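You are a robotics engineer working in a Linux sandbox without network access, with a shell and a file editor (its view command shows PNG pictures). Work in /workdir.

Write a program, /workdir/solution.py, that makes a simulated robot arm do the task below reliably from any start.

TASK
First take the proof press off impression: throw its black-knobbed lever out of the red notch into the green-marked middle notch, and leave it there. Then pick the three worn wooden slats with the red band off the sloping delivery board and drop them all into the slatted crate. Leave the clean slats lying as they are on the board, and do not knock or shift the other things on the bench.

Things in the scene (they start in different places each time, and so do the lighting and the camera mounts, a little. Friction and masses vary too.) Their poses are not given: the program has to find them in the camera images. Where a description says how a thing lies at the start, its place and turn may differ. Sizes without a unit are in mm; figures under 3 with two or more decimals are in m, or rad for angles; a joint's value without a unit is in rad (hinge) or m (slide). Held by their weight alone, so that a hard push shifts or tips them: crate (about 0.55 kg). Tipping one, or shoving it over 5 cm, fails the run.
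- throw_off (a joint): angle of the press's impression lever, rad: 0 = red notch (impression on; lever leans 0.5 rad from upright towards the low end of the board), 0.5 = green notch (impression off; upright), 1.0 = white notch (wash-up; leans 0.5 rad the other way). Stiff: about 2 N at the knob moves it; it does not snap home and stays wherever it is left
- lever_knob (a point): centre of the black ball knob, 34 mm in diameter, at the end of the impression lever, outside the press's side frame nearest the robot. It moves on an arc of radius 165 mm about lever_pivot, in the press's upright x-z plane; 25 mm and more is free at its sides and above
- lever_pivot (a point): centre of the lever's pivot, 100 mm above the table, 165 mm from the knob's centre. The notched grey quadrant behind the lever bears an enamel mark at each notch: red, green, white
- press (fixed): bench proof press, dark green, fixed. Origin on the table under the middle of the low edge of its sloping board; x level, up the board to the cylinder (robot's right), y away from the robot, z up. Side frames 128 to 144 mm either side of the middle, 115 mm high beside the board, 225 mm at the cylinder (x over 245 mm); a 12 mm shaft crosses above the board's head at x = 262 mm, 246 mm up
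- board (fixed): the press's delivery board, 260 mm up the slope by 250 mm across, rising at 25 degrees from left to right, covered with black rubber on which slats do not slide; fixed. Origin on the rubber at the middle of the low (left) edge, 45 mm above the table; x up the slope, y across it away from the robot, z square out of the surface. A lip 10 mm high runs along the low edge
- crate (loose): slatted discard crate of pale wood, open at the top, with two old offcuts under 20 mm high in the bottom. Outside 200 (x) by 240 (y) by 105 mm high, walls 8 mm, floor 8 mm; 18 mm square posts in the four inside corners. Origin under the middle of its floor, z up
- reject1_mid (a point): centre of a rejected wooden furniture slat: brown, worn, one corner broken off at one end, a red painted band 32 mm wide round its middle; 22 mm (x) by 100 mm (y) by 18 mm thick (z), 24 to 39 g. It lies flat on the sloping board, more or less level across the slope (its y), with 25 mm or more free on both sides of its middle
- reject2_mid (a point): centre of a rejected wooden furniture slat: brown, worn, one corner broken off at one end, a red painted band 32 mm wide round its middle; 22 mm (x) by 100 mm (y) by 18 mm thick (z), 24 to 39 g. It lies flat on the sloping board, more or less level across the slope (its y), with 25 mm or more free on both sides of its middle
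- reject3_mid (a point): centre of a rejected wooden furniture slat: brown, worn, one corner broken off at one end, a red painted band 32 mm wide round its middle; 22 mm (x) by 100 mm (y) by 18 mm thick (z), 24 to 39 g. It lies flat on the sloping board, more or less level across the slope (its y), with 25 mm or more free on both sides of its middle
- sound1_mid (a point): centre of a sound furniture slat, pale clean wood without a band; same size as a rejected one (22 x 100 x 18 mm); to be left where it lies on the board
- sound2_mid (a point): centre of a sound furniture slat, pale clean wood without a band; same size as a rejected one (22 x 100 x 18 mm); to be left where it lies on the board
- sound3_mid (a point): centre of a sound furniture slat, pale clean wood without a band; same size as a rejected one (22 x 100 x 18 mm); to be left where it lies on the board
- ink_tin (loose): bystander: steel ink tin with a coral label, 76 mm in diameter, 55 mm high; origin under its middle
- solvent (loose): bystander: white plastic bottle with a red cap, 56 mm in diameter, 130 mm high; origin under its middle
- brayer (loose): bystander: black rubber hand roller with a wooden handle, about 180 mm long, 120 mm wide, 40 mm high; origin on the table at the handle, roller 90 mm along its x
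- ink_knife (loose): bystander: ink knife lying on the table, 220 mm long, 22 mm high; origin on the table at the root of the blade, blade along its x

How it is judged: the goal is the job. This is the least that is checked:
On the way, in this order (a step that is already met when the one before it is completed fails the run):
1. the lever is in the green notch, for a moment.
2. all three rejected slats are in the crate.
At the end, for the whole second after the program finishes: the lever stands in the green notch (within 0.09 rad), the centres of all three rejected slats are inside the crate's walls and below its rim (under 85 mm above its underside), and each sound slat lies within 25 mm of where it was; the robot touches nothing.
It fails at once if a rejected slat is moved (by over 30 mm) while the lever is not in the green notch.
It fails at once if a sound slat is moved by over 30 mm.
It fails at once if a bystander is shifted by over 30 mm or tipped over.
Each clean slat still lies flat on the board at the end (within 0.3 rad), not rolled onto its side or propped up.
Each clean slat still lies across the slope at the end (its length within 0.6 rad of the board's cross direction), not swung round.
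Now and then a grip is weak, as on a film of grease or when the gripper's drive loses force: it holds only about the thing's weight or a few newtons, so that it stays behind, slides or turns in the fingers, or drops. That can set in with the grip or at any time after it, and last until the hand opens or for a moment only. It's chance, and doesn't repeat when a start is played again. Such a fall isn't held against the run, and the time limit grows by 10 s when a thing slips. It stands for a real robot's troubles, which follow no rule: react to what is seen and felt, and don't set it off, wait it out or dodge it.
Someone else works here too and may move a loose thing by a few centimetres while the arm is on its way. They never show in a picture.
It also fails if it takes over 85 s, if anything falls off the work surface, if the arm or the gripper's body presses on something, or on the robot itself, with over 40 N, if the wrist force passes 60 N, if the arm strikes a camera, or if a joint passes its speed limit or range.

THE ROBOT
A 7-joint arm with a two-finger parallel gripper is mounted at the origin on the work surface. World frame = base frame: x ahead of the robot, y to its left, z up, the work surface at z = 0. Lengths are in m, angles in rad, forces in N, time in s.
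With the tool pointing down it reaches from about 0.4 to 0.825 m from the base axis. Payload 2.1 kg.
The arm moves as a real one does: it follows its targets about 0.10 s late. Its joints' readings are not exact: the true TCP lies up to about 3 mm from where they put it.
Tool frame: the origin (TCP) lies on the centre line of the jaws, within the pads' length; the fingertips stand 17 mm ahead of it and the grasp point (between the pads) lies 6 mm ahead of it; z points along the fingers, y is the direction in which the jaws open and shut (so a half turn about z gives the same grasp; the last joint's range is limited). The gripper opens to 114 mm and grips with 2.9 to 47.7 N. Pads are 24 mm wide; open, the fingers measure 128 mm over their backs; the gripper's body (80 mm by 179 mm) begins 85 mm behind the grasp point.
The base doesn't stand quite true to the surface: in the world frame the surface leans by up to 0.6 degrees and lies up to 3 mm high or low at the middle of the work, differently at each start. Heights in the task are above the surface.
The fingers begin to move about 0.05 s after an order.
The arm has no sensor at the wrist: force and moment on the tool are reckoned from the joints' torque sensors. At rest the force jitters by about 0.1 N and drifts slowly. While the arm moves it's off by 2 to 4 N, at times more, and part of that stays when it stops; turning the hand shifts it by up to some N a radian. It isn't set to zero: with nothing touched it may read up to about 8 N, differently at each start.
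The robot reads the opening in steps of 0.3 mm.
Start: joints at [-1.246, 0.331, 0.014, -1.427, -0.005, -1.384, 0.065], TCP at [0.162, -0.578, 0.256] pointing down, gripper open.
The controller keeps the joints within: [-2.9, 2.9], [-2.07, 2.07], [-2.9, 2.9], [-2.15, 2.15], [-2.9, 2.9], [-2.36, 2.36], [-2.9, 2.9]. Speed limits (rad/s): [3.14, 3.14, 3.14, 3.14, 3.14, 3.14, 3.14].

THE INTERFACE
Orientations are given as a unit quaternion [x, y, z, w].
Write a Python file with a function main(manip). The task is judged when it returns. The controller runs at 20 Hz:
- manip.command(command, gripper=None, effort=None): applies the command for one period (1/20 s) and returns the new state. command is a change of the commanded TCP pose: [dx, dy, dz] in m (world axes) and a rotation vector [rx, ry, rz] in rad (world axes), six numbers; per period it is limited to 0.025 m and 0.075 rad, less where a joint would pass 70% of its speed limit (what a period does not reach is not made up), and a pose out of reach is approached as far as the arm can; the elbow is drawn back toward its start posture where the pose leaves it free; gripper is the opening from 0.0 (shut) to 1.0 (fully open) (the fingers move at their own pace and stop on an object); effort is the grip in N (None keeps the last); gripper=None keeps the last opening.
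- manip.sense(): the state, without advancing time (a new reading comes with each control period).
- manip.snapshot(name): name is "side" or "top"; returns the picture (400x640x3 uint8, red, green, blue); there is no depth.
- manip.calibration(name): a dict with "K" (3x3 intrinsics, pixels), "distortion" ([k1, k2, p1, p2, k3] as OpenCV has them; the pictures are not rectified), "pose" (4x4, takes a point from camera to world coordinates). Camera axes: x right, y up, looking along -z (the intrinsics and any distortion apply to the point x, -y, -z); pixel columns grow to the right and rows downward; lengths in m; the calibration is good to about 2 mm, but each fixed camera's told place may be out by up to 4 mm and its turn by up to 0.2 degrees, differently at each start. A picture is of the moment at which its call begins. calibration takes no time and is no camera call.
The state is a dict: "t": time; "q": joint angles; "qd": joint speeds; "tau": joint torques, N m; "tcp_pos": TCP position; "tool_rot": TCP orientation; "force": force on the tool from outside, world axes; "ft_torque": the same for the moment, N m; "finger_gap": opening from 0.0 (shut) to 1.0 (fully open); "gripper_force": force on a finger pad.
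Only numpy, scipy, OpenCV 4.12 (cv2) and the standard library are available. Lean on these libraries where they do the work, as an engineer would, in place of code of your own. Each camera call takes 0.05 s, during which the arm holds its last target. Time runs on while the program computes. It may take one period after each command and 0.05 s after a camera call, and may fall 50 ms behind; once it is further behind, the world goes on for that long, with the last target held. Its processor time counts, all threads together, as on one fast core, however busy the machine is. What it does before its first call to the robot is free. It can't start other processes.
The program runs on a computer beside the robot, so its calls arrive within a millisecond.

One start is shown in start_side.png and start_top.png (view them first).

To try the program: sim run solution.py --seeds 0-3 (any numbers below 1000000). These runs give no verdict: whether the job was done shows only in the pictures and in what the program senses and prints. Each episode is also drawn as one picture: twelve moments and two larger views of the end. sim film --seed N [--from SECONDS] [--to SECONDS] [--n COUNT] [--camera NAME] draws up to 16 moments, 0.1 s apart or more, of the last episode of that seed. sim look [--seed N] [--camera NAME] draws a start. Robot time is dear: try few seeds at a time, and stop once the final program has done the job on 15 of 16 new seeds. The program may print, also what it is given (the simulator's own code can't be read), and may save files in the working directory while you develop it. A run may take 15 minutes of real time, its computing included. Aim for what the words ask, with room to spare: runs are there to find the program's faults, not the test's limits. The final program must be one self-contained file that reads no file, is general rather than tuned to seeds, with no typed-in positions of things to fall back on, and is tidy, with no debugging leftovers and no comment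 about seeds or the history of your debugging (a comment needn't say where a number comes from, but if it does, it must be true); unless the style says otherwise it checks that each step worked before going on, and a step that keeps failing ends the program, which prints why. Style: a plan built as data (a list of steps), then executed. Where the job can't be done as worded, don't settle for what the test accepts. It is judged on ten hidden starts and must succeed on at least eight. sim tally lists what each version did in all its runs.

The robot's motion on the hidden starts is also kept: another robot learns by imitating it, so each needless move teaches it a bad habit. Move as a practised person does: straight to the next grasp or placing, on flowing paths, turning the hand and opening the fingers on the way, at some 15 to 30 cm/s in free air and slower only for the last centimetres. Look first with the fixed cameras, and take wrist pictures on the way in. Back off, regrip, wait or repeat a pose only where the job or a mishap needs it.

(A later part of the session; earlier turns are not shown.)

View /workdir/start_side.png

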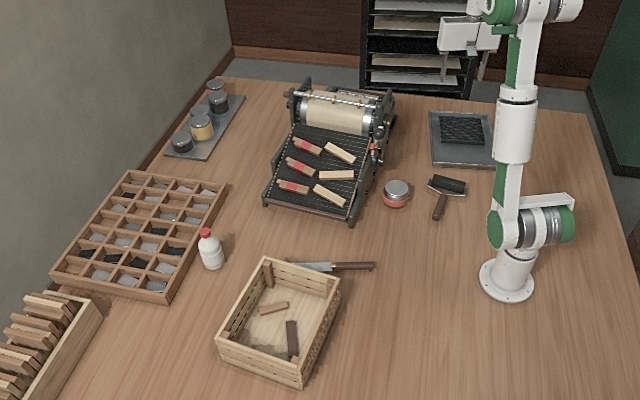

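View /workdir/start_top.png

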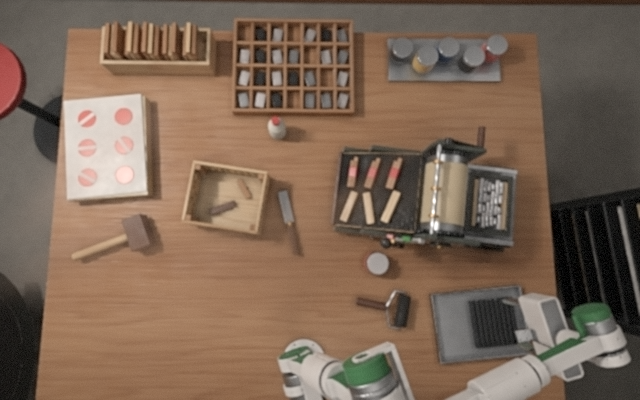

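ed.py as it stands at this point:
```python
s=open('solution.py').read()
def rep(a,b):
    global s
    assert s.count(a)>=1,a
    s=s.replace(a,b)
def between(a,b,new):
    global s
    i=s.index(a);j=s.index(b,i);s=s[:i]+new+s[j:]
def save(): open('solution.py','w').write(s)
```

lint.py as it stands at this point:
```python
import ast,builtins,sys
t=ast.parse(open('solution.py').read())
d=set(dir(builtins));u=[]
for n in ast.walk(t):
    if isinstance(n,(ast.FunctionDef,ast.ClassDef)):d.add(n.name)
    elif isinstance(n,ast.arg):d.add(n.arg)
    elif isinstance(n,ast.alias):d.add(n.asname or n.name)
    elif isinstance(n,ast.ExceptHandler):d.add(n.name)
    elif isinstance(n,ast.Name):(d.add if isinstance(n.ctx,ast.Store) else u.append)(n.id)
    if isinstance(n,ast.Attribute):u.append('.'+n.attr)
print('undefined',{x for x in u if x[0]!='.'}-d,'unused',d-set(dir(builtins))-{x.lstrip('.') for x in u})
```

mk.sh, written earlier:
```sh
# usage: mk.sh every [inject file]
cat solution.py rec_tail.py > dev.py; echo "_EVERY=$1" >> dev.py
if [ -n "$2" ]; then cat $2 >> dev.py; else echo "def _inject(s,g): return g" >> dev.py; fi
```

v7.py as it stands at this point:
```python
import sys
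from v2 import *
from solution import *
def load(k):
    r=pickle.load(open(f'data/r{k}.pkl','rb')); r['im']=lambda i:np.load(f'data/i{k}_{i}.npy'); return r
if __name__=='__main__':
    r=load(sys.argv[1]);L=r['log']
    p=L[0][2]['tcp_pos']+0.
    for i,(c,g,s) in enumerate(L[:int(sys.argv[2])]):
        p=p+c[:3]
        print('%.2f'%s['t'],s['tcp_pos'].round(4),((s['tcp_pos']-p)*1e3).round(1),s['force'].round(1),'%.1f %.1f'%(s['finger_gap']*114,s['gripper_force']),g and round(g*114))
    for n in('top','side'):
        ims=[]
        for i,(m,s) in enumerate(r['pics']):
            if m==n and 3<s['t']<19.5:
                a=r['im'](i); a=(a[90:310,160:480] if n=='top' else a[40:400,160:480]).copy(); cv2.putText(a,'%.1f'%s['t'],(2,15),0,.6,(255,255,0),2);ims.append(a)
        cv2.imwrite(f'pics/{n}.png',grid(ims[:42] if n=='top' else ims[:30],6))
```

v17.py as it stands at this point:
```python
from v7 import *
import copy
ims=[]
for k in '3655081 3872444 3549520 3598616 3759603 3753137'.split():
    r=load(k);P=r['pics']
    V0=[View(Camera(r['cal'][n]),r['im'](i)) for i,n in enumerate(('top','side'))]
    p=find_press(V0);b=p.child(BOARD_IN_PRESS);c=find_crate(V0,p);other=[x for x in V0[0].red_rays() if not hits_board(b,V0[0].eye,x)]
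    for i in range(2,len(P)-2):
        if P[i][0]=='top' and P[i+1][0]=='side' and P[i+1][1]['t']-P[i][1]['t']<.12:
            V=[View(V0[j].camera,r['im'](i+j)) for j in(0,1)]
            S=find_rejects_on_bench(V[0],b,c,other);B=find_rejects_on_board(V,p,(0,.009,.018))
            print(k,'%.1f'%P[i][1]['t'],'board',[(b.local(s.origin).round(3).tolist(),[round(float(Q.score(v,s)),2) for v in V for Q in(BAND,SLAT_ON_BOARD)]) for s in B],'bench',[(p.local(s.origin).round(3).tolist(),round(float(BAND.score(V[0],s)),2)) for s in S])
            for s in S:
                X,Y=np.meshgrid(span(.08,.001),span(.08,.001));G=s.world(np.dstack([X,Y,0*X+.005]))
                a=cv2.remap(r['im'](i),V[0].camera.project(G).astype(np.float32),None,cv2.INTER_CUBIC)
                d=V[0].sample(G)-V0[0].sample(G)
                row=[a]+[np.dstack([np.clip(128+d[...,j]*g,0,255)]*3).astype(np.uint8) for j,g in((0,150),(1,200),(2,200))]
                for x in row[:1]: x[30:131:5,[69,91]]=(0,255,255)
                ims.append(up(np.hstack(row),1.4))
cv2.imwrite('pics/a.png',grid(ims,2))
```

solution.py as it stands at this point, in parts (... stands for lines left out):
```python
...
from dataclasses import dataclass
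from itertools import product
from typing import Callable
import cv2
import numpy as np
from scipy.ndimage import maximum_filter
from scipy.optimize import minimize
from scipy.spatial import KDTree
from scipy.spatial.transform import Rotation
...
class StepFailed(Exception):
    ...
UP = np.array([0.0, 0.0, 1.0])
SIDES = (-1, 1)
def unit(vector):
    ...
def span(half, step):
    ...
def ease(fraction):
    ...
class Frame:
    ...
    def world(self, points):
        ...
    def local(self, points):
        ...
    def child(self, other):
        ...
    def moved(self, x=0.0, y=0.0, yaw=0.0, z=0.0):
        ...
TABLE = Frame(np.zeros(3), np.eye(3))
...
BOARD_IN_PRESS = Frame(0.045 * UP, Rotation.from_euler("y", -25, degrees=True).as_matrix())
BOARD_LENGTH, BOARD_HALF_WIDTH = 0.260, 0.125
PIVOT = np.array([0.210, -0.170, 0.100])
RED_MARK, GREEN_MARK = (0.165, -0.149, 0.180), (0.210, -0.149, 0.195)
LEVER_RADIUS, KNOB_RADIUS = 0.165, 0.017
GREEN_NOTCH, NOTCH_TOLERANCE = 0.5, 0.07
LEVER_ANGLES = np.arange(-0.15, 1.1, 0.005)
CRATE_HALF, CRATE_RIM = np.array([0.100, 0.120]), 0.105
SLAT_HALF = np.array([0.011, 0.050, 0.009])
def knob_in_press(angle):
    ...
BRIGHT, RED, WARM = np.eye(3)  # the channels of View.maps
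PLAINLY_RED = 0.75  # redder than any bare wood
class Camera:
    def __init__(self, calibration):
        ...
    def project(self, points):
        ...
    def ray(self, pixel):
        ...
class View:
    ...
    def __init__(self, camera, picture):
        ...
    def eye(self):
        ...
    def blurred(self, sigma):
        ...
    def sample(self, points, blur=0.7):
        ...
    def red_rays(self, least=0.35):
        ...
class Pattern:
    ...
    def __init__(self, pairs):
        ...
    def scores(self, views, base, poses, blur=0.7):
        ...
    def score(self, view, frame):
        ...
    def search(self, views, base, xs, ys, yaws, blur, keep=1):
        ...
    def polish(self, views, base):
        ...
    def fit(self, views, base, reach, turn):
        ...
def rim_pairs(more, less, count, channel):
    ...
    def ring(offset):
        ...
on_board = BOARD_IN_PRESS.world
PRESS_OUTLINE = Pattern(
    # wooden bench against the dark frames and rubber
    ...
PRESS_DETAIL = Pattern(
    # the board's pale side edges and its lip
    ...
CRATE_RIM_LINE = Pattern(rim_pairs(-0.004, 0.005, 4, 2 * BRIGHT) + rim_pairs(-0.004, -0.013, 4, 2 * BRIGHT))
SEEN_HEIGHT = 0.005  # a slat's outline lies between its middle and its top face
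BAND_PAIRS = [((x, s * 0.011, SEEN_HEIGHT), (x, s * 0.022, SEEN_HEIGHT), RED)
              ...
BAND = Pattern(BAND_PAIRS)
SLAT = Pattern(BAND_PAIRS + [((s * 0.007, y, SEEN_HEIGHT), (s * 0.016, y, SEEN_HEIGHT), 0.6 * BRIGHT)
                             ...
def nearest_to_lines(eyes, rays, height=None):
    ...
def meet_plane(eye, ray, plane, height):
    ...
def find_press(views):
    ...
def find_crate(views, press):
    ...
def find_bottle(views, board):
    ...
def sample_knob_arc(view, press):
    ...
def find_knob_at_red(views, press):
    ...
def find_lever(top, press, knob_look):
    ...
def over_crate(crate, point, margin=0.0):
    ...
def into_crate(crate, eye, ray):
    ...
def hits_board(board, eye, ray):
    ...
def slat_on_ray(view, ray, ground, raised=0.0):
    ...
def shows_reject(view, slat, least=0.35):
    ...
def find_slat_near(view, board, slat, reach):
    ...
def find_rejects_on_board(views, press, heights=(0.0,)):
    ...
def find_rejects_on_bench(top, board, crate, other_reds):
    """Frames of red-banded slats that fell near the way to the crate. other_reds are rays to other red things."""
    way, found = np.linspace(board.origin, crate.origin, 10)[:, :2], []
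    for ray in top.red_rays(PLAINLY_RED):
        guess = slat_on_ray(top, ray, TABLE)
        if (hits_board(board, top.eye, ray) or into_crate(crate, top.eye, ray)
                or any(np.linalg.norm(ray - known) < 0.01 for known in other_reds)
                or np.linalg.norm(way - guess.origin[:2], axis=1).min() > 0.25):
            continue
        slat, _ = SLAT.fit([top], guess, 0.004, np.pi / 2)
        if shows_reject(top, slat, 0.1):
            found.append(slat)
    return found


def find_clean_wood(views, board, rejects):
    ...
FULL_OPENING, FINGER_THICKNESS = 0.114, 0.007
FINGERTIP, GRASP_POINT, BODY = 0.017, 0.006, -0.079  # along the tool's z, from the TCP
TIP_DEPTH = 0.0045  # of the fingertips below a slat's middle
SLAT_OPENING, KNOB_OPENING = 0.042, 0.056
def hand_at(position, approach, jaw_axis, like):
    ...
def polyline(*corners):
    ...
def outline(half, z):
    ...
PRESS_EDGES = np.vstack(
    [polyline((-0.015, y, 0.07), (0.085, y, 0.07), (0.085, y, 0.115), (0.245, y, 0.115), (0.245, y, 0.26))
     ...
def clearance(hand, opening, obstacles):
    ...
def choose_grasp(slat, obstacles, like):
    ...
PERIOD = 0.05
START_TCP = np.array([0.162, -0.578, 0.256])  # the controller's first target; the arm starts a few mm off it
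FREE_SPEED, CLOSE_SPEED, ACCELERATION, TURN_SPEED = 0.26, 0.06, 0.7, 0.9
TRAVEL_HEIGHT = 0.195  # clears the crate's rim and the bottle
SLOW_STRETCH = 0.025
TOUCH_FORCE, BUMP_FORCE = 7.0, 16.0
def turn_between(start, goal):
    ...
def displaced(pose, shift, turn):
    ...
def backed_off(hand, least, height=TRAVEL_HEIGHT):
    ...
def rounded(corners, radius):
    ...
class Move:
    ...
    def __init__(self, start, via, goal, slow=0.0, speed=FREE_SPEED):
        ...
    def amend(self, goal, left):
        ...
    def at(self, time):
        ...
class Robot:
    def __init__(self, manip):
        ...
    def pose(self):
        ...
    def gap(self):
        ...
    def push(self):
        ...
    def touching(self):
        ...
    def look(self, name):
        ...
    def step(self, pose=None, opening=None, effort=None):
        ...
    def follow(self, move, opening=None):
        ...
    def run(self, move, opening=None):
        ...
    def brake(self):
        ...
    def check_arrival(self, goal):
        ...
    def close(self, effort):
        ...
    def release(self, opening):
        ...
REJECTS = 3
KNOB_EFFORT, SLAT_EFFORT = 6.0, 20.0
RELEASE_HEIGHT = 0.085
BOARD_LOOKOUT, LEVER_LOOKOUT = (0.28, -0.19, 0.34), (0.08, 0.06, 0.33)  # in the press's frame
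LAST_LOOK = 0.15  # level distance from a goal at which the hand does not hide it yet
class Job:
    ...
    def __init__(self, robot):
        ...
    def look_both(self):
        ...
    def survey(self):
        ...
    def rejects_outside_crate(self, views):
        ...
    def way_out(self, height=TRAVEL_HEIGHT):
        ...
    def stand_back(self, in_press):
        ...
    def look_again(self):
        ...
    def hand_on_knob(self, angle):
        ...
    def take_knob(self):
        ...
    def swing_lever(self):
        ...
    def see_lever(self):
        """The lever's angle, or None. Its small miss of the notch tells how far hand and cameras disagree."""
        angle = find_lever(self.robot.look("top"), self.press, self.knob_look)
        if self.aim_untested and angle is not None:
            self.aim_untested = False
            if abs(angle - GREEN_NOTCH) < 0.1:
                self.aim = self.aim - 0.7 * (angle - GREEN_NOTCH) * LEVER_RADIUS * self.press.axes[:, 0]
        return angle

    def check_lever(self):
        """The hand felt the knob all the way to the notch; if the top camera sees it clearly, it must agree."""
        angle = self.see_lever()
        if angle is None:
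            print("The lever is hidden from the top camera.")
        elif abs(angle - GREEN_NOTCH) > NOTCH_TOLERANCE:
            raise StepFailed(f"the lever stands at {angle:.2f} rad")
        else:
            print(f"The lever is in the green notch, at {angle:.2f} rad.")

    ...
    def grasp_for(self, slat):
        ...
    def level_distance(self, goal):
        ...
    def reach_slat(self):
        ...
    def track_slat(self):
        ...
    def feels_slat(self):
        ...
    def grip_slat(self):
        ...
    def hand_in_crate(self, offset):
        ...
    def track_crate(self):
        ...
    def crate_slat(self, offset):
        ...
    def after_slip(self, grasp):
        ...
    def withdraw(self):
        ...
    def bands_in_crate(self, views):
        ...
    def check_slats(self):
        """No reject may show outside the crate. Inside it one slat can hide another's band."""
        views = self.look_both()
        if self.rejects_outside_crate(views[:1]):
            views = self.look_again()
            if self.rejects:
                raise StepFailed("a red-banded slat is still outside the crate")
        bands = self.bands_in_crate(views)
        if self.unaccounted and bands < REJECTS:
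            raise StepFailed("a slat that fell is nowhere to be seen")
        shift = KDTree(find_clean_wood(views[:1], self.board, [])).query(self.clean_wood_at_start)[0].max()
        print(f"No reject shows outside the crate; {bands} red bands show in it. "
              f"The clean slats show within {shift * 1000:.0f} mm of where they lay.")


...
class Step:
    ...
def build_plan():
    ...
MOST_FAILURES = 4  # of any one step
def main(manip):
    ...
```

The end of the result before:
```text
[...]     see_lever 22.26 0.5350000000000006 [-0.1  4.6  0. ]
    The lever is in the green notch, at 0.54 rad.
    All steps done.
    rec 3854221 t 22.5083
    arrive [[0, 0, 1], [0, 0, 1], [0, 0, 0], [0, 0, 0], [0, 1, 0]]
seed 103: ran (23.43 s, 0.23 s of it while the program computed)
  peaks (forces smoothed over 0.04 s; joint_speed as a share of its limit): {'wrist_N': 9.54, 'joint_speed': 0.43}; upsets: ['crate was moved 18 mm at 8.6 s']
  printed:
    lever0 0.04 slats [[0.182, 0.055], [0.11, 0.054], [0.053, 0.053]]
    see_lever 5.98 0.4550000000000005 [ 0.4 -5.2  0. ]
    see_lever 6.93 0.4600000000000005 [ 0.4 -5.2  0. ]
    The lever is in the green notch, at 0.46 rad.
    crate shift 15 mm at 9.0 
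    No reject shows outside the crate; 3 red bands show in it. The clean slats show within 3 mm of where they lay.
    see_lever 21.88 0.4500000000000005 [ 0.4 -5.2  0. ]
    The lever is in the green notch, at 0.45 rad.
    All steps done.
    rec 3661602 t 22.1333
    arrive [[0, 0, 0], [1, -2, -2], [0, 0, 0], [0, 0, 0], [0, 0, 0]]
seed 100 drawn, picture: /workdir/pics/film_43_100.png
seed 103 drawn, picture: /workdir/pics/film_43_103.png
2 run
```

```bash
cd /workdir; cat > inj2.py <<'E'
def _inject(s,g): return g
_gs=Job.grip_slat
def _gs2(self):
    s=self.rejects[0]; A=self.look_both(); _gs(self); B=self.look_both(); out=[]
    for a,b in zip(A,B):
        xs=span(.022,.0005); G=s.world(np.stack(np.meshgrid(xs,np.sign((s.axes[:,1]@self.press.axes[:,1]))*-np.linspace(.038,.046,5),.009),-1)[:,:,0])
        pa,pb=(v.sample(G)[...,0].mean(0) for v in(a,b)); pa=np.gradient(pa);pb=np.gradient(pb)
        c=np.correlate(pb,pa,'full'); out.append('%.1f (%.2f)'%((c.argmax()-len(xs)+1)*.5,c.max()/np.linalg.norm(pa)/np.linalg.norm(pb)))
    print('shove mm',out)
Job.grip_slat=_gs2
E
sh mk.sh 0 inj2.py; echo "_STOP=13.6" >> dev.py; sim run dev.py --seeds 100,103 | grep -E "shove|^seed.*stopp|ran"; sed -i 's/self.aim - 0.7 \*/self.aim - 0.0 */' dev.py; sim run dev.py --seeds 100,103 | grep -E "shove|^seed.*stopp|ran"
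```

```text
seed 100: stopped at 13.85 s: the program stopped with an error, or used up its computing time (13.85 s, 0.25 s of it while the program computed)
    shove mm ['-3.0 (0.95)', '-3.0 (0.96)']
    shove mm ['0.0 (0.98)', '-1.0 (0.95)']
seed 103: stopped at 13.77 s: the program stopped with an error, or used up its computing time (13.77 s, 0.22 s of it while the program computed)
    shove mm ['-2.0 (0.95)', '-3.0 (0.89)']
    shove mm ['0.0 (1.00)', '-0.5 (0.99)']
seed 100: stopped at 13.72 s: the program stopped with an error, or used up its computing time (13.72 s, 0.23 s of it while the program computed)
    shove mm ['-1.0 (0.98)', '0.0 (0.98)']
seed 103: stopped at 13.72 s: the program stopped with an error, or used up its computing time (13.72 s, 0.23 s of it while the program computed)
    shove mm ['-6.5 (0.98)', '-6.5 (0.84)']
    shove mm ['-3.5 (0.98)', '-5.0 (0.97)']
```

```bash
cd /workdir; sim run solution.py --seeds 200-215 | grep -v "drawn" | sed 's/peaks (forces.*limit)://; s/The lever is in the green notch, at/lever/; s/No reject shows outside the crate;//' | grep -v printed: ; ls -t pics | head -16
```

```text
seed 200: ran (24.32 s, 0.27 s of it while the program computed)
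   {'wrist_N': 7.76, 'joint_speed': 0.35}
    lever 0.52 rad.
     3 red bands show in it. The clean slats show within 3 mm of where they lay.
    lever 0.52 rad.
    All steps done.
seed 201: ran (22.73 s, 0.23 s of it while the program computed)
   {'wrist_N': 7.16, 'joint_speed': 0.39}
    lever 0.50 rad.
     3 red bands show in it. The clean slats show within 3 mm of where they lay.
    lever 0.49 rad.
    All steps done.
seed 202: ran (25.17 s, 0.28 s of it while the program computed)
   {'wrist_N': 7.52, 'joint_speed': 0.51}
    lever 0.51 rad.
     3 red bands show in it. The clean slats show within 3 mm of where they lay.
    lever 0.51 rad.
    All steps done.
seed 203: ran (29.66 s, 0.26 s of it while the program computed)
   {'wrist_N': 8.33, 'joint_speed': 0.55}; upsets: ['crate was moved 23 mm at 9.1 s']
    lever 0.50 rad.
     3 red bands show in it. The clean slats show within 3 mm of where they lay.
    lever 0.50 rad.
    All steps done.
seed 204: ran (22.91 s, 0.21 s of it while the program computed)
   {'wrist_N': 8.11, 'joint_speed': 0.46}
    lever 0.53 rad.
     3 red bands show in it. The clean slats show within 3 mm of where they lay.
    lever 0.53 rad.
    All steps done.
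seed 205: ran (23.56 s, 0.26 s of it while the program computed)
   {'wrist_N': 8.8, 'joint_speed': 0.42}; upsets: ['crate was moved 21 mm at 8.7 s']
    lever 0.49 rad.
     3 red bands show in it. The clean slats show within 3 mm of where they lay.
    lever 0.49 rad.
    All steps done.
seed 206: ran (22.99 s, 0.24 s of it while the program computed)
   {'wrist_N': 6.23, 'joint_speed': 0.42}; upsets: ['crate was moved 22 mm at 9.2 s']
    lever 0.51 rad.
     3 red bands show in it. The clean slats show within 3 mm of where they lay.
    lever 0.50 rad.
    All steps done.
seed 207: ran (23.98 s, 0.23 s of it while the program computed)
   {'wrist_N': 9.02, 'joint_speed': 0.63}; upsets: ['crate was moved 16 mm at 8.6 s']
    lever 0.51 rad.
     3 red bands show in it. The clean slats show within 3 mm of where they lay.
    lever 0.51 rad.
    All steps done.
seed 208: ran (23.31 s, 0.26 s of it while the program computed)
   {'wrist_N': 7.45, 'joint_speed': 0.31}
    lever 0.52 rad.
     3 red bands show in it. The clean slats show within 3 mm of where they lay.
    lever 0.52 rad.
    All steps done.
seed 209: ran (23.19 s, 0.24 s of it while the program computed)
   {'wrist_N': 8.99, 'joint_speed': 0.31}
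    lever 0.55 rad.
     3 red bands show in it. The clean slats show within 0 mm of where they lay.
    lever 0.55 rad.
    All steps done.
seed 210: ran (23.14 s, 0.24 s of it while the program computed)
   {'wrist_N': 10.82, 'joint_speed': 0.48}; upsets: ['crate was moved 23 mm at 8.8 s']
    lever 0.54 rad.
     3 red bands show in it. The clean slats show within 3 mm of where they lay.
    lever 0.54 rad.
    All steps done.
seed 211: ran (25.13 s, 0.18 s of it while the program computed)
   {'wrist_N': 8.66, 'joint_speed': 0.53}; upsets: ['crate was moved 22 mm at 8.9 s']
    lever 0.51 rad.
     3 red bands show in it. The clean slats show within 3 mm of where they lay.
    lever 0.51 rad.
    All steps done.
seed 212: ran (25.27 s, 0.23 s of it while the program computed)
   {'wrist_N': 7.8, 'joint_speed': 0.47}
    lever 0.53 rad.
     3 red bands show in it. The clean slats show within 3 mm of where they lay.
    lever 0.52 rad.
    All steps done.
seed 213: ran (25.47 s, 0.23 s of it while the program computed)
   {'wrist_N': 7.59, 'joint_speed': 0.51}
    lever 0.51 rad.
     3 red bands show in it. The clean slats show within 0 mm of where they lay.
    lever 0.51 rad.
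    All steps done.
seed 214: ran (24.7 s, 0.25 s of it while the program computed)
   {'wrist_N': 7.29, 'joint_speed': 0.42}; upsets: ['crate was moved 24 mm at 8.8 s']
    lever 0.51 rad.
     3 red bands show in it. The clean slats show within 3 mm of where they lay.
    lever 0.51 rad.
    All steps done.
seed 215: ran (23.78 s, 0.23 s of it while the program computed)
   {'wrist_N': 7.89, 'joint_speed': 0.37}; upsets: ['crate was moved 25 mm at 8.3 s']
    lever 0.49 rad.
     3 red bands show in it. The clean slats show within 3 mm of where they lay.
    lever 0.49 rad.
    All steps done.
16 run
film_63_215.png
film_63_214.png
film_63_213.png
film_63_212.png
film_63_211.png
film_63_210.png
film_63_209.png
film_63_208.png
film_63_207.png
film_63_206.png
film_63_205.png
film_63_204.png
film_63_203.png
film_63_202.png
film_63_201.png
film_63_200.png
```

```bash
cd /workdir; python3 - <<'E'
import cv2,numpy as np
for n,rg in(('a',range(200,208)),('b',range(208,216))):
    ims=[]
    for s in rg:
        a=cv2.imread(f'pics/film_63_{s}.png')[675:]
        x=np.hstack([a[90:330,110:470],a[170:450,720:1000][:, :][-240:]]).copy();x=cv2.resize(x,None,fx=1.5,fy=1.5);cv2.putText(x,str(s),(5,25),0,.9,(0,255,255),2);ims.append(x)
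    cv2.imwrite(f'pics/{n}.png',np.vstack([np.hstack(ims[i:i+2]) for i in range(0,8,2)]))
E
sim tally | tail -30
```

View /workdir/pics/a.png

View /workdir/pics/b.png

View /workdir/pics/film_63_203.png

```text
versions 1-4: 13 runs
version 5, dev.py: 4 runs, on seeds 10-13; peak wrist force 63 N, highest fall 33 mm
version 6, dev.py: 1 runs, on seeds 10; peak wrist force 24 N, highest fall 0 mm
version 7, dev.py: 4 runs, on seeds 10,12-14; peak wrist force 9 N, highest fall 33 mm
version 8, dev.py: 3 runs, on seeds 15-17; peak wrist force 10 N, highest fall 115 mm
version 9, dev.py: 3 runs, on seeds 15-17; peak wrist force 22 N, highest fall 127 mm
version 10, dev.py: 1 runs, on seeds 15; peak wrist force 21 N, highest fall 35 mm
version 11, dev.py: 4 runs, on seeds 15,18-20; peak wrist force 47 N, highest fall 140 mm
version 12, solution.py: 8 runs, on seeds 100-107; peak wrist force 10 N, highest fall 32 mm
version 13, dev.py: 2 runs, on seeds 100,103; peak wrist force 10 N, highest fall 26 mm
version 14, dev.py: 2 runs, on seeds 100,103; peak wrist force 10 N, highest fall 31 mm
version 15, dev.py: 2 runs, on seeds 100,103; peak wrist force 10 N, highest fall 33 mm
version 16, solution.py as it stands: 16 runs, on seeds 200-215; peak wrist force 11 N, highest fall 39 mm
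```

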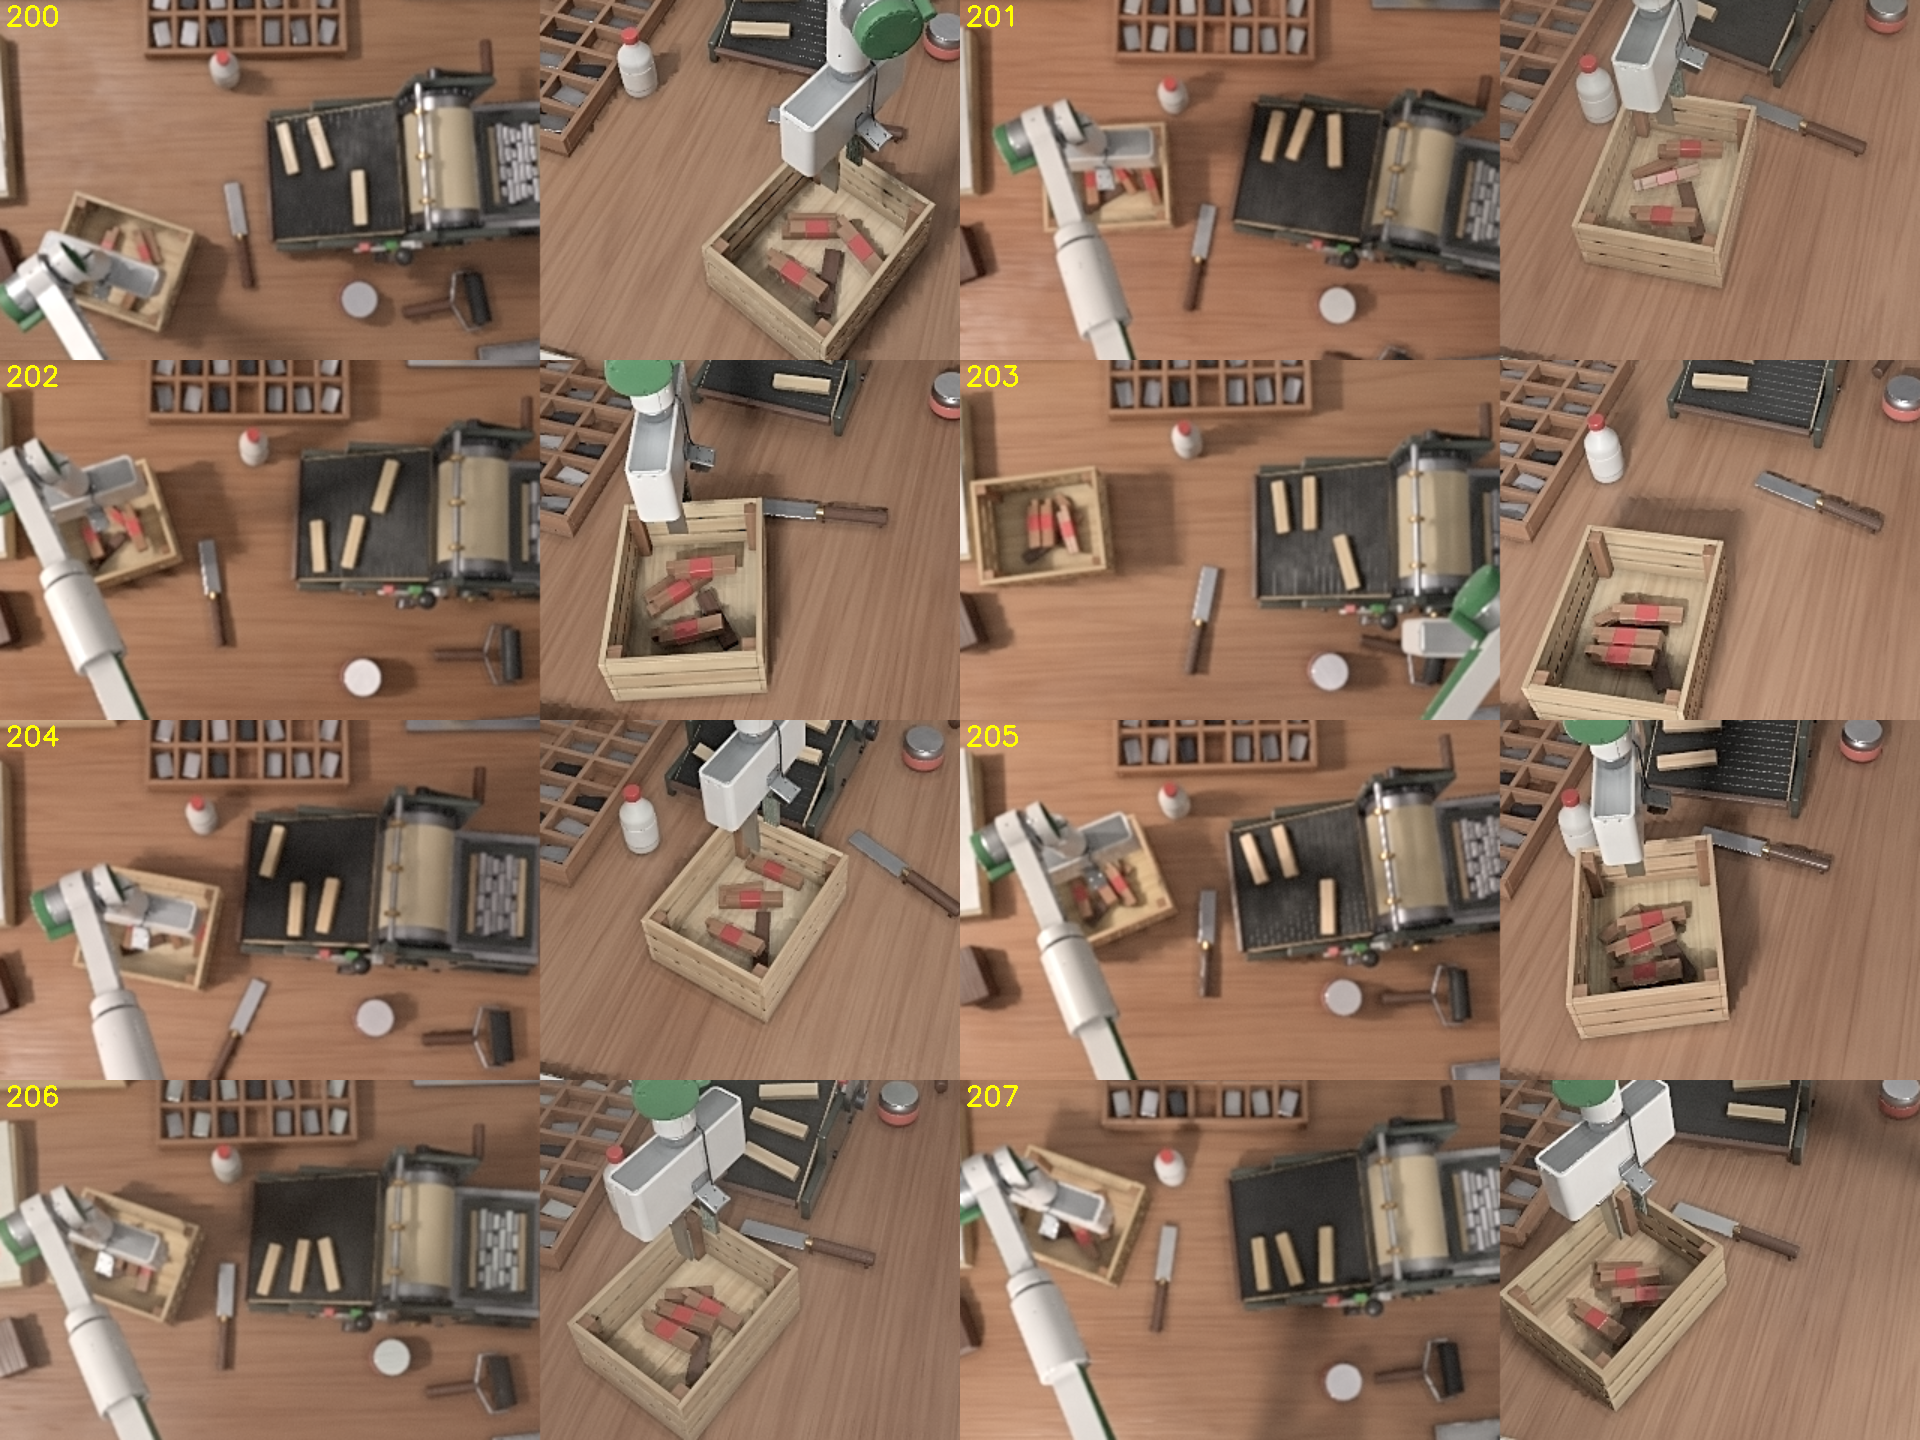

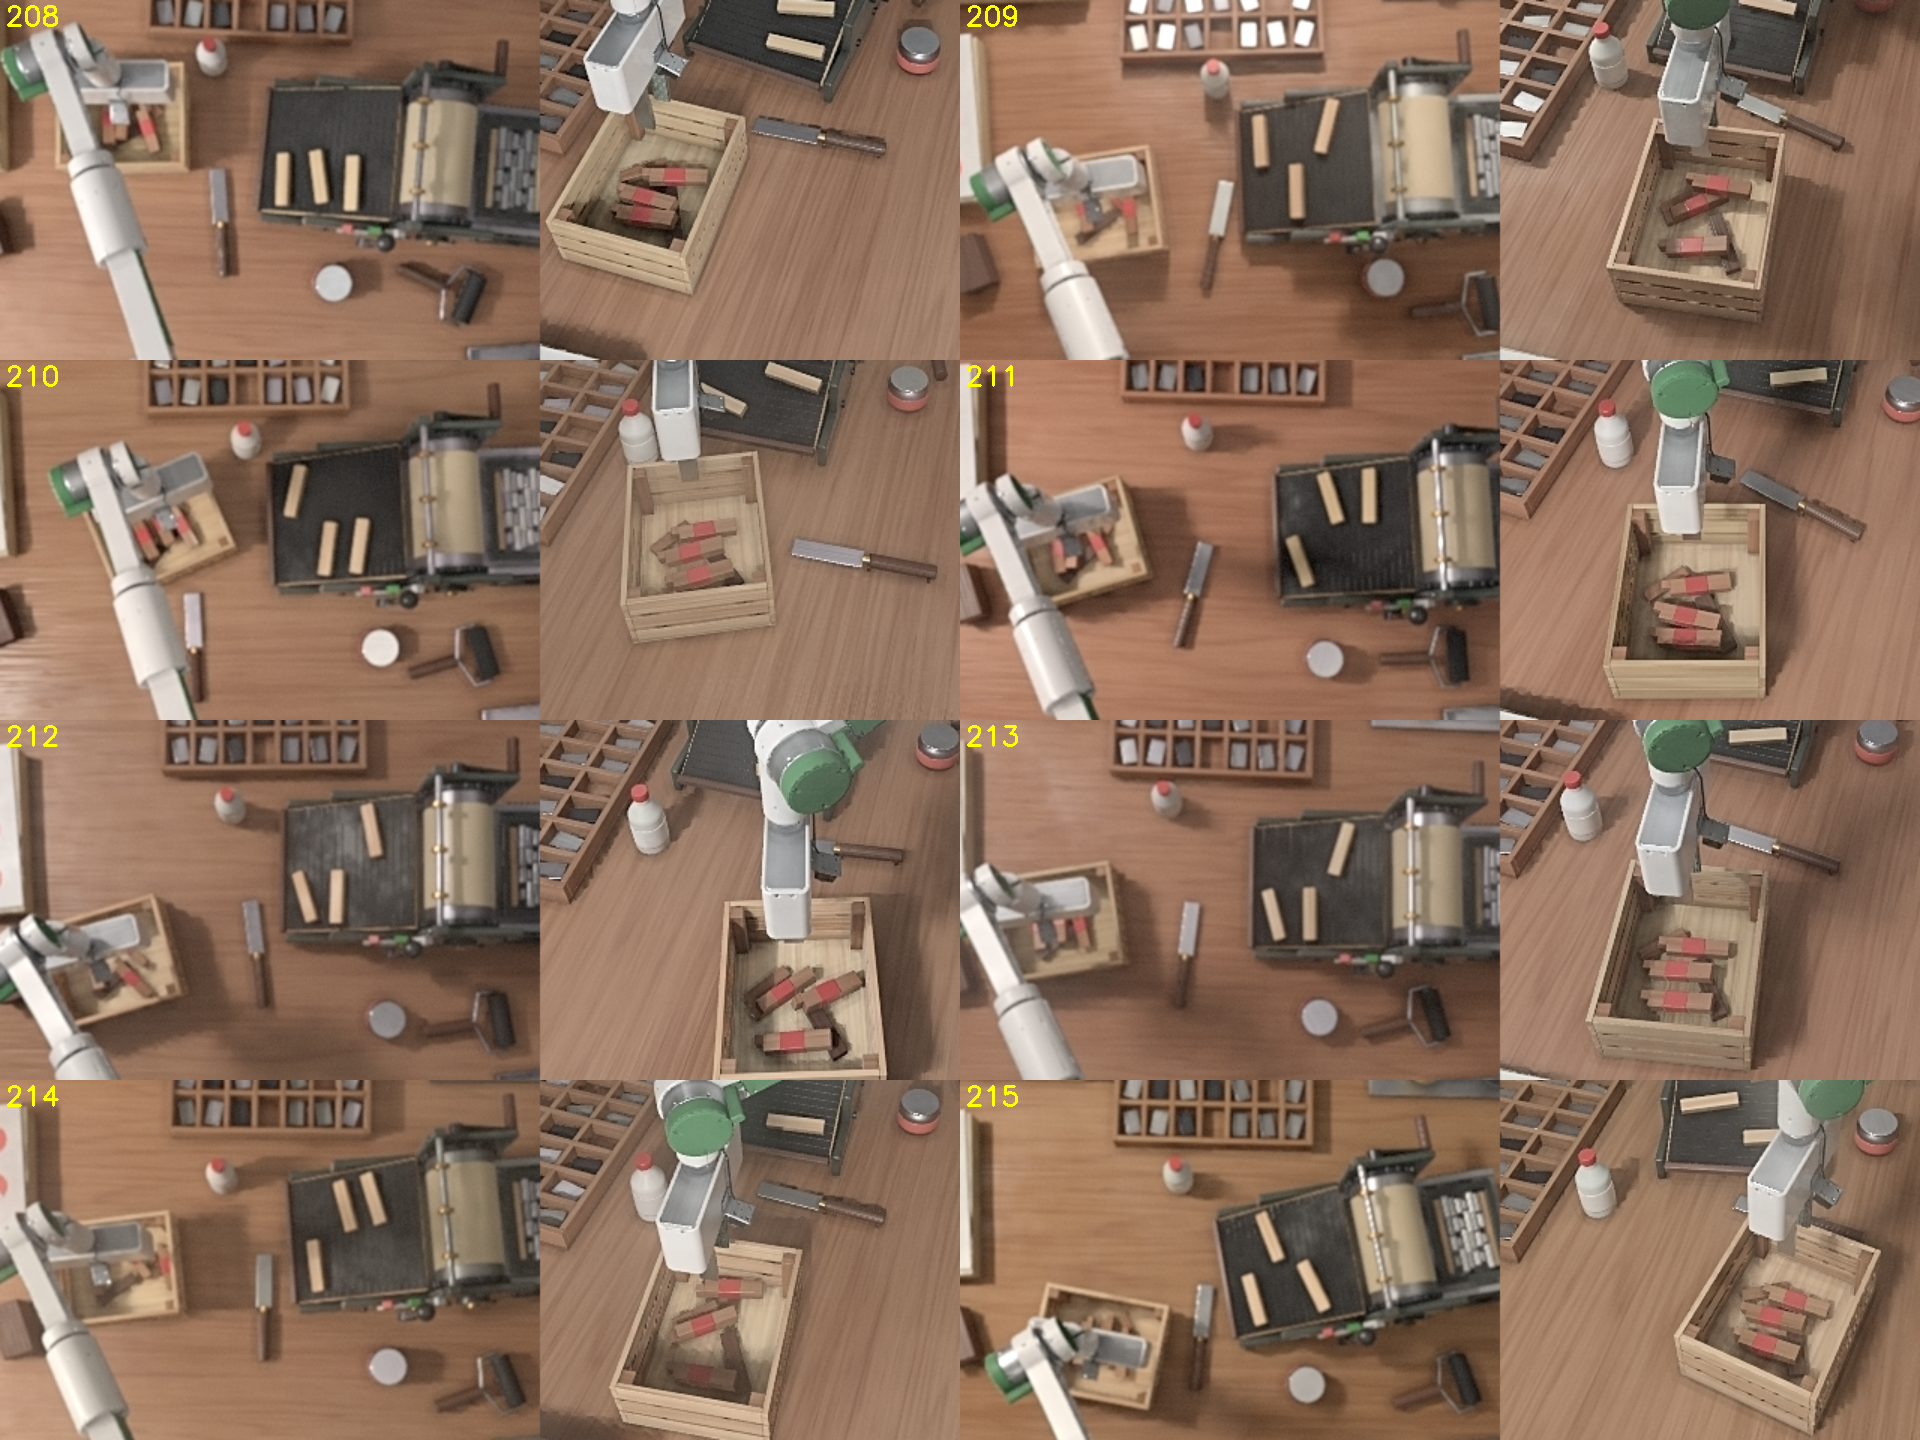

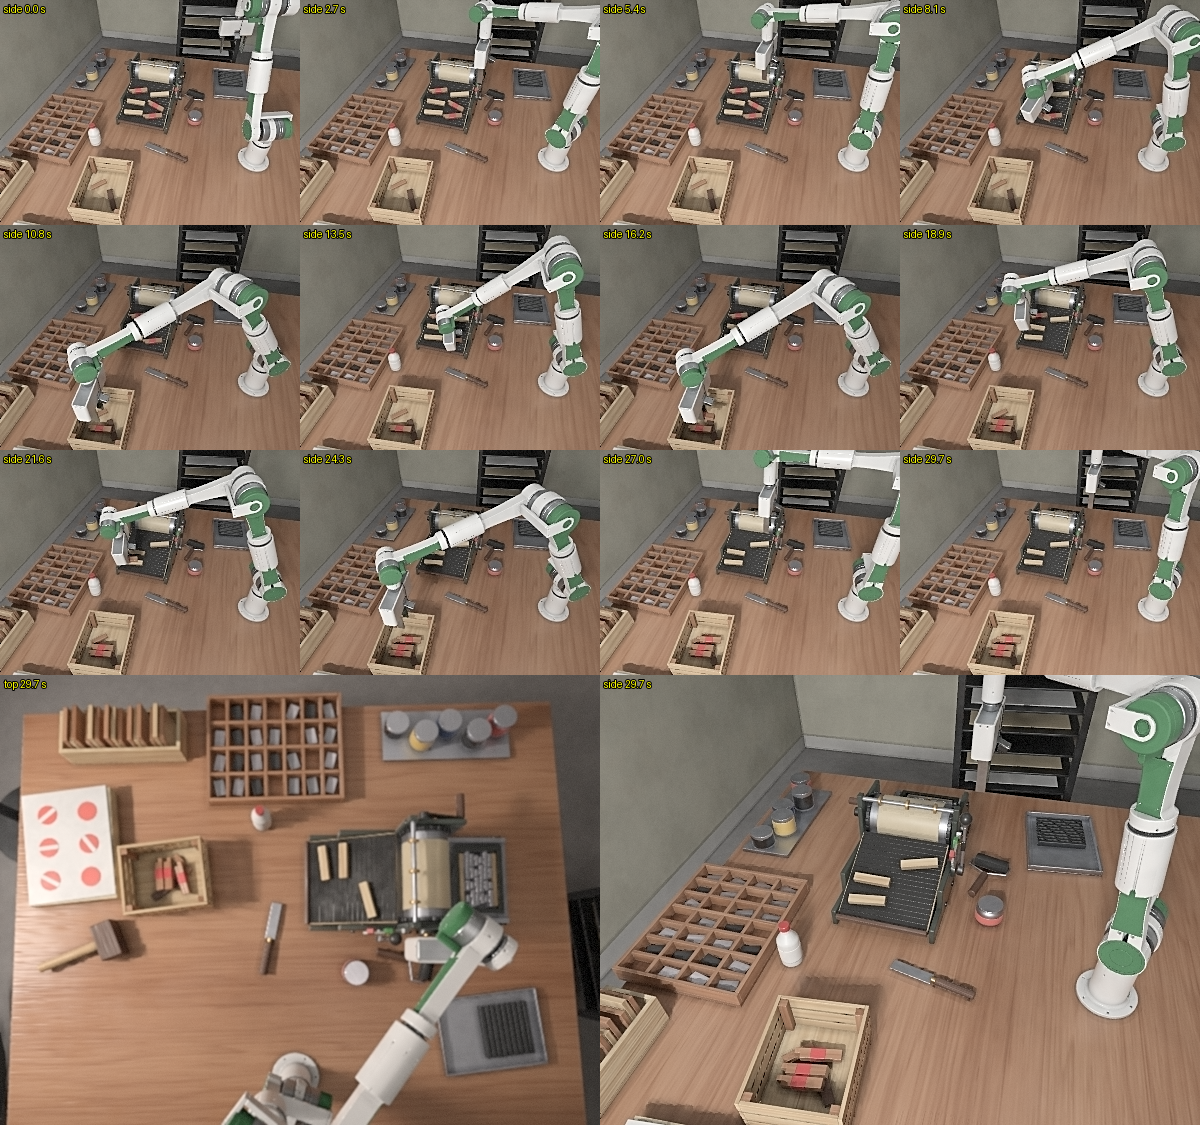

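```bash
cd /workdir; python3 - <<'E'
from ed import *
rep('''    way, found = np.linspace(board.origin, crate.origin, 10)[:, :2], []
''','''    way, found = (crate.origin - board.origin)[:2], []
''')
rep('''        if (hits_board(board, top.eye, ray) or into_crate(crate, top.eye, ray)
                or any(np.linalg.norm(ray - known) < 0.01 for known in other_reds)
                or np.linalg.norm(way - guess.origin[:2], axis=1).min() > 0.25):
''','''        beyond, aside = np.array([way, (-way[1], way[0])]) @ (guess.origin - crate.origin)[:2] / np.linalg.norm(way)
        if (beyond > 0.06 or abs(aside) > 0.25
                or hits_board(board, top.eye, ray) or into_crate(crate, top.eye, ray)
                or any(np.linalg.norm(ray - known) < 0.01 for known in other_reds)):
''')
rep("if (beyond > 0.06 or abs(aside) > 0.25\n","if (not -np.linalg.norm(way) - 0.1 < beyond < 0.06 or abs(aside) > 0.25\n")
save()
E
python3 lint.py; sed -i 's/SLAT_ON_BOARD/SLAT/' v17.py; python3 v17.py | sed 's/board.*bench/bench/'; sim run solution.py --seeds 203; sed -i 's/^_DROPS=.*/_DROPS=[0.008,None,0.13,None,None,None]/' inj.py; sh mk.sh 0 inj.py; sim run dev.py --seeds 21,22
```

```text
undefined set() unused {'__init__', 'main', '_'}
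3655081 9.7 bench [([-0.113, -0.186, 0.007], 0.59)]
3655081 27.8 bench []
3872444 11.1 bench [([-0.144, -0.035, 0.007], 0.6)]
3872444 28.9 bench []
3549520 11.5 bench [([-0.044, -0.053, 0.01], 0.62)]
3549520 33.6 bench []
3598616 10.3 bench [([-0.054, -0.034, 0.01], 0.54)]
3598616 27.2 bench []
3759603 10.6 bench [([-0.106, -0.062, 0.007], 0.57)]
3759603 25.7 bench [([-0.241, -0.04, 0.007], 0.59)]
3759603 37.0 bench []
3753137 10.0 bench [([-0.084, -0.04, 0.008], 0.67)]
3753137 24.6 bench [([-0.211, -0.094, 0.008], 0.59)]
3753137 36.1 bench []
3753137 39.5 bench []
seed 203: ran (25.87 s, 0.22 s of it while the program computed)
  peaks (forces smoothed over 0.04 s; joint_speed as a share of its limit): {'wrist_N': 8.33, 'joint_speed': 0.55}; upsets: ['crate was moved 23 mm at 9.1 s']
  printed:
    The lever is in the green notch, at 0.50 rad.
    No reject shows outside the crate; 3 red bands show in it. The clean slats show within 3 mm of where they lay.
    The lever is in the green notch, at 0.50 rad.
    All steps done.
seed 203 drawn, picture: /workdir/pics/film_64_203.png
1 run
seed 21: ran (27.1 s, 0.3 s of it while the program computed)
  peaks (forces smoothed over 0.04 s; joint_speed as a share of its limit): {'wrist_N': 8.63, 'joint_speed': 0.52}
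  printed:
    lever0 0.06 slats [[0.117, 0.062], [0.055, 0.055], [0.182, -0.055]]
    see_lever 5.92 0.5000000000000006 [-0.  0.  0.]
    see_lever 6.88 0.49500000000000055 [-0.  0.  0.]
    The lever is in the green notch, at 0.50 rad.
    look_again 10.4 [([0.102, 0.062, 0.103], 0.009), ([0.046, 0.055, 0.076], 0.009), ([0.122, -0.041, 0.112], 0.009)]
    'crate slat 1' failed at 10.6 s: the slat fell out of the fingers.
    grasp [0.009 0.03  0.02 ] 0.042 clear 5
    grasp [0.009 0.03  0.02 ] 0.042 clear 5
    see_lever 12.75 0.5000000000000006 [-0.  0.  0.]
    The lever is in the green notch, at 0.50 rad.
    No reject shows outside the crate; 2 red bands show in it. The clean slats show within 6 mm of where they lay.
    see_lever 25.55 0.5000000000000006 [-0.  0.  0.]
    The lever is in the green notch, at 0.50 rad.
    All steps done.
    rec 3949072 t 25.8
    arrive [[-1, 1, 0], [1, -2, -1], [0, 0, 0], [-2, 4, 0], [-2, 2, 1], [-2, 2, 1]]
seed 22: ran (40.93 s, 0.33 s of it while the program computed)
  peaks (forces smoothed over 0.04 s; joint_speed as a share of its limit): {'wrist_N': 13.35, 'joint_speed': 0.33}
  printed:
    lever0 0.02 slats [[0.184, 0.065], [0.112, -0.055], [0.044, -0.059]]
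    see_lever 6.08 0.5250000000000006 [-0.1  2.9  0. ]
    see_lever 7.03 0.5250000000000006 [-0.1  2.9  0. ]
    The lever is in the green notch, at 0.53 rad.
    look_again 10.7 [([0.163, 0.065, 0.131], 0.009), ([0.022, -0.058, 0.065], 0.009)]
    grasp [0.009 0.03  0.02 ] 0.042 clear 3
    slat unseen at 17.4
    grasp [0.009 0.03  0.02 ] 0.042 clear 3
    'grip slat 3' failed at 19.5 s: the fingers shut to 9 mm, which is no slat.
    look_again 22.0 [([0.027, -0.057, 0.067], 0.009)]
    grasp [0.009 0.    0.02 ] 0.042 clear 4
    slat unseen at 22.9
    grasp [0.009 0.    0.02 ] 0.042 clear 4
    'grip slat 3' failed at 25.2 s: the fingers shut to 13 mm, which is no slat.
    look_again 27.7 [([0.027, -0.057, 0.067], 0.009)]
    grasp [0.009 0.    0.02 ] 0.042 clear 4
    slat unseen at 28.6
    grasp [0.009 0.    0.02 ] 0.042 clear 4
    'crate slat 3' failed at 31.7 s: the slat stayed behind.
    grasp [ 0.009 -0.     0.02 ] 0.042 clear 7
    'grip slat 3' failed at 33.5 s: the fingers shut to 12 mm, which is no slat.
    look_again 36.0 [([0.027, -0.06, 0.078], 0.018)]
    grasp [0.003 0.    0.017] 0.042 clear 4
    'grip slat 3' failed at 39.5 s: the fingers shut to 1 mm, which is no slat.
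    Giving up: 'grip slat 3' failed 4 times.
    rec 3622834 t 39.625
    arrive [[0, 0, 0], [0, 0, 1], [1, 0, 0], [-1, 1, 1], [0, 1, 0], [-1, 2, 0], [0, 1, 0], [0, 1, 0], [0, 1, 0]]
seed 21 drawn, picture: /workdir/pics/film_66_21.png
seed 22 drawn, picture: /workdir/pics/film_66_22.png
2 run
```

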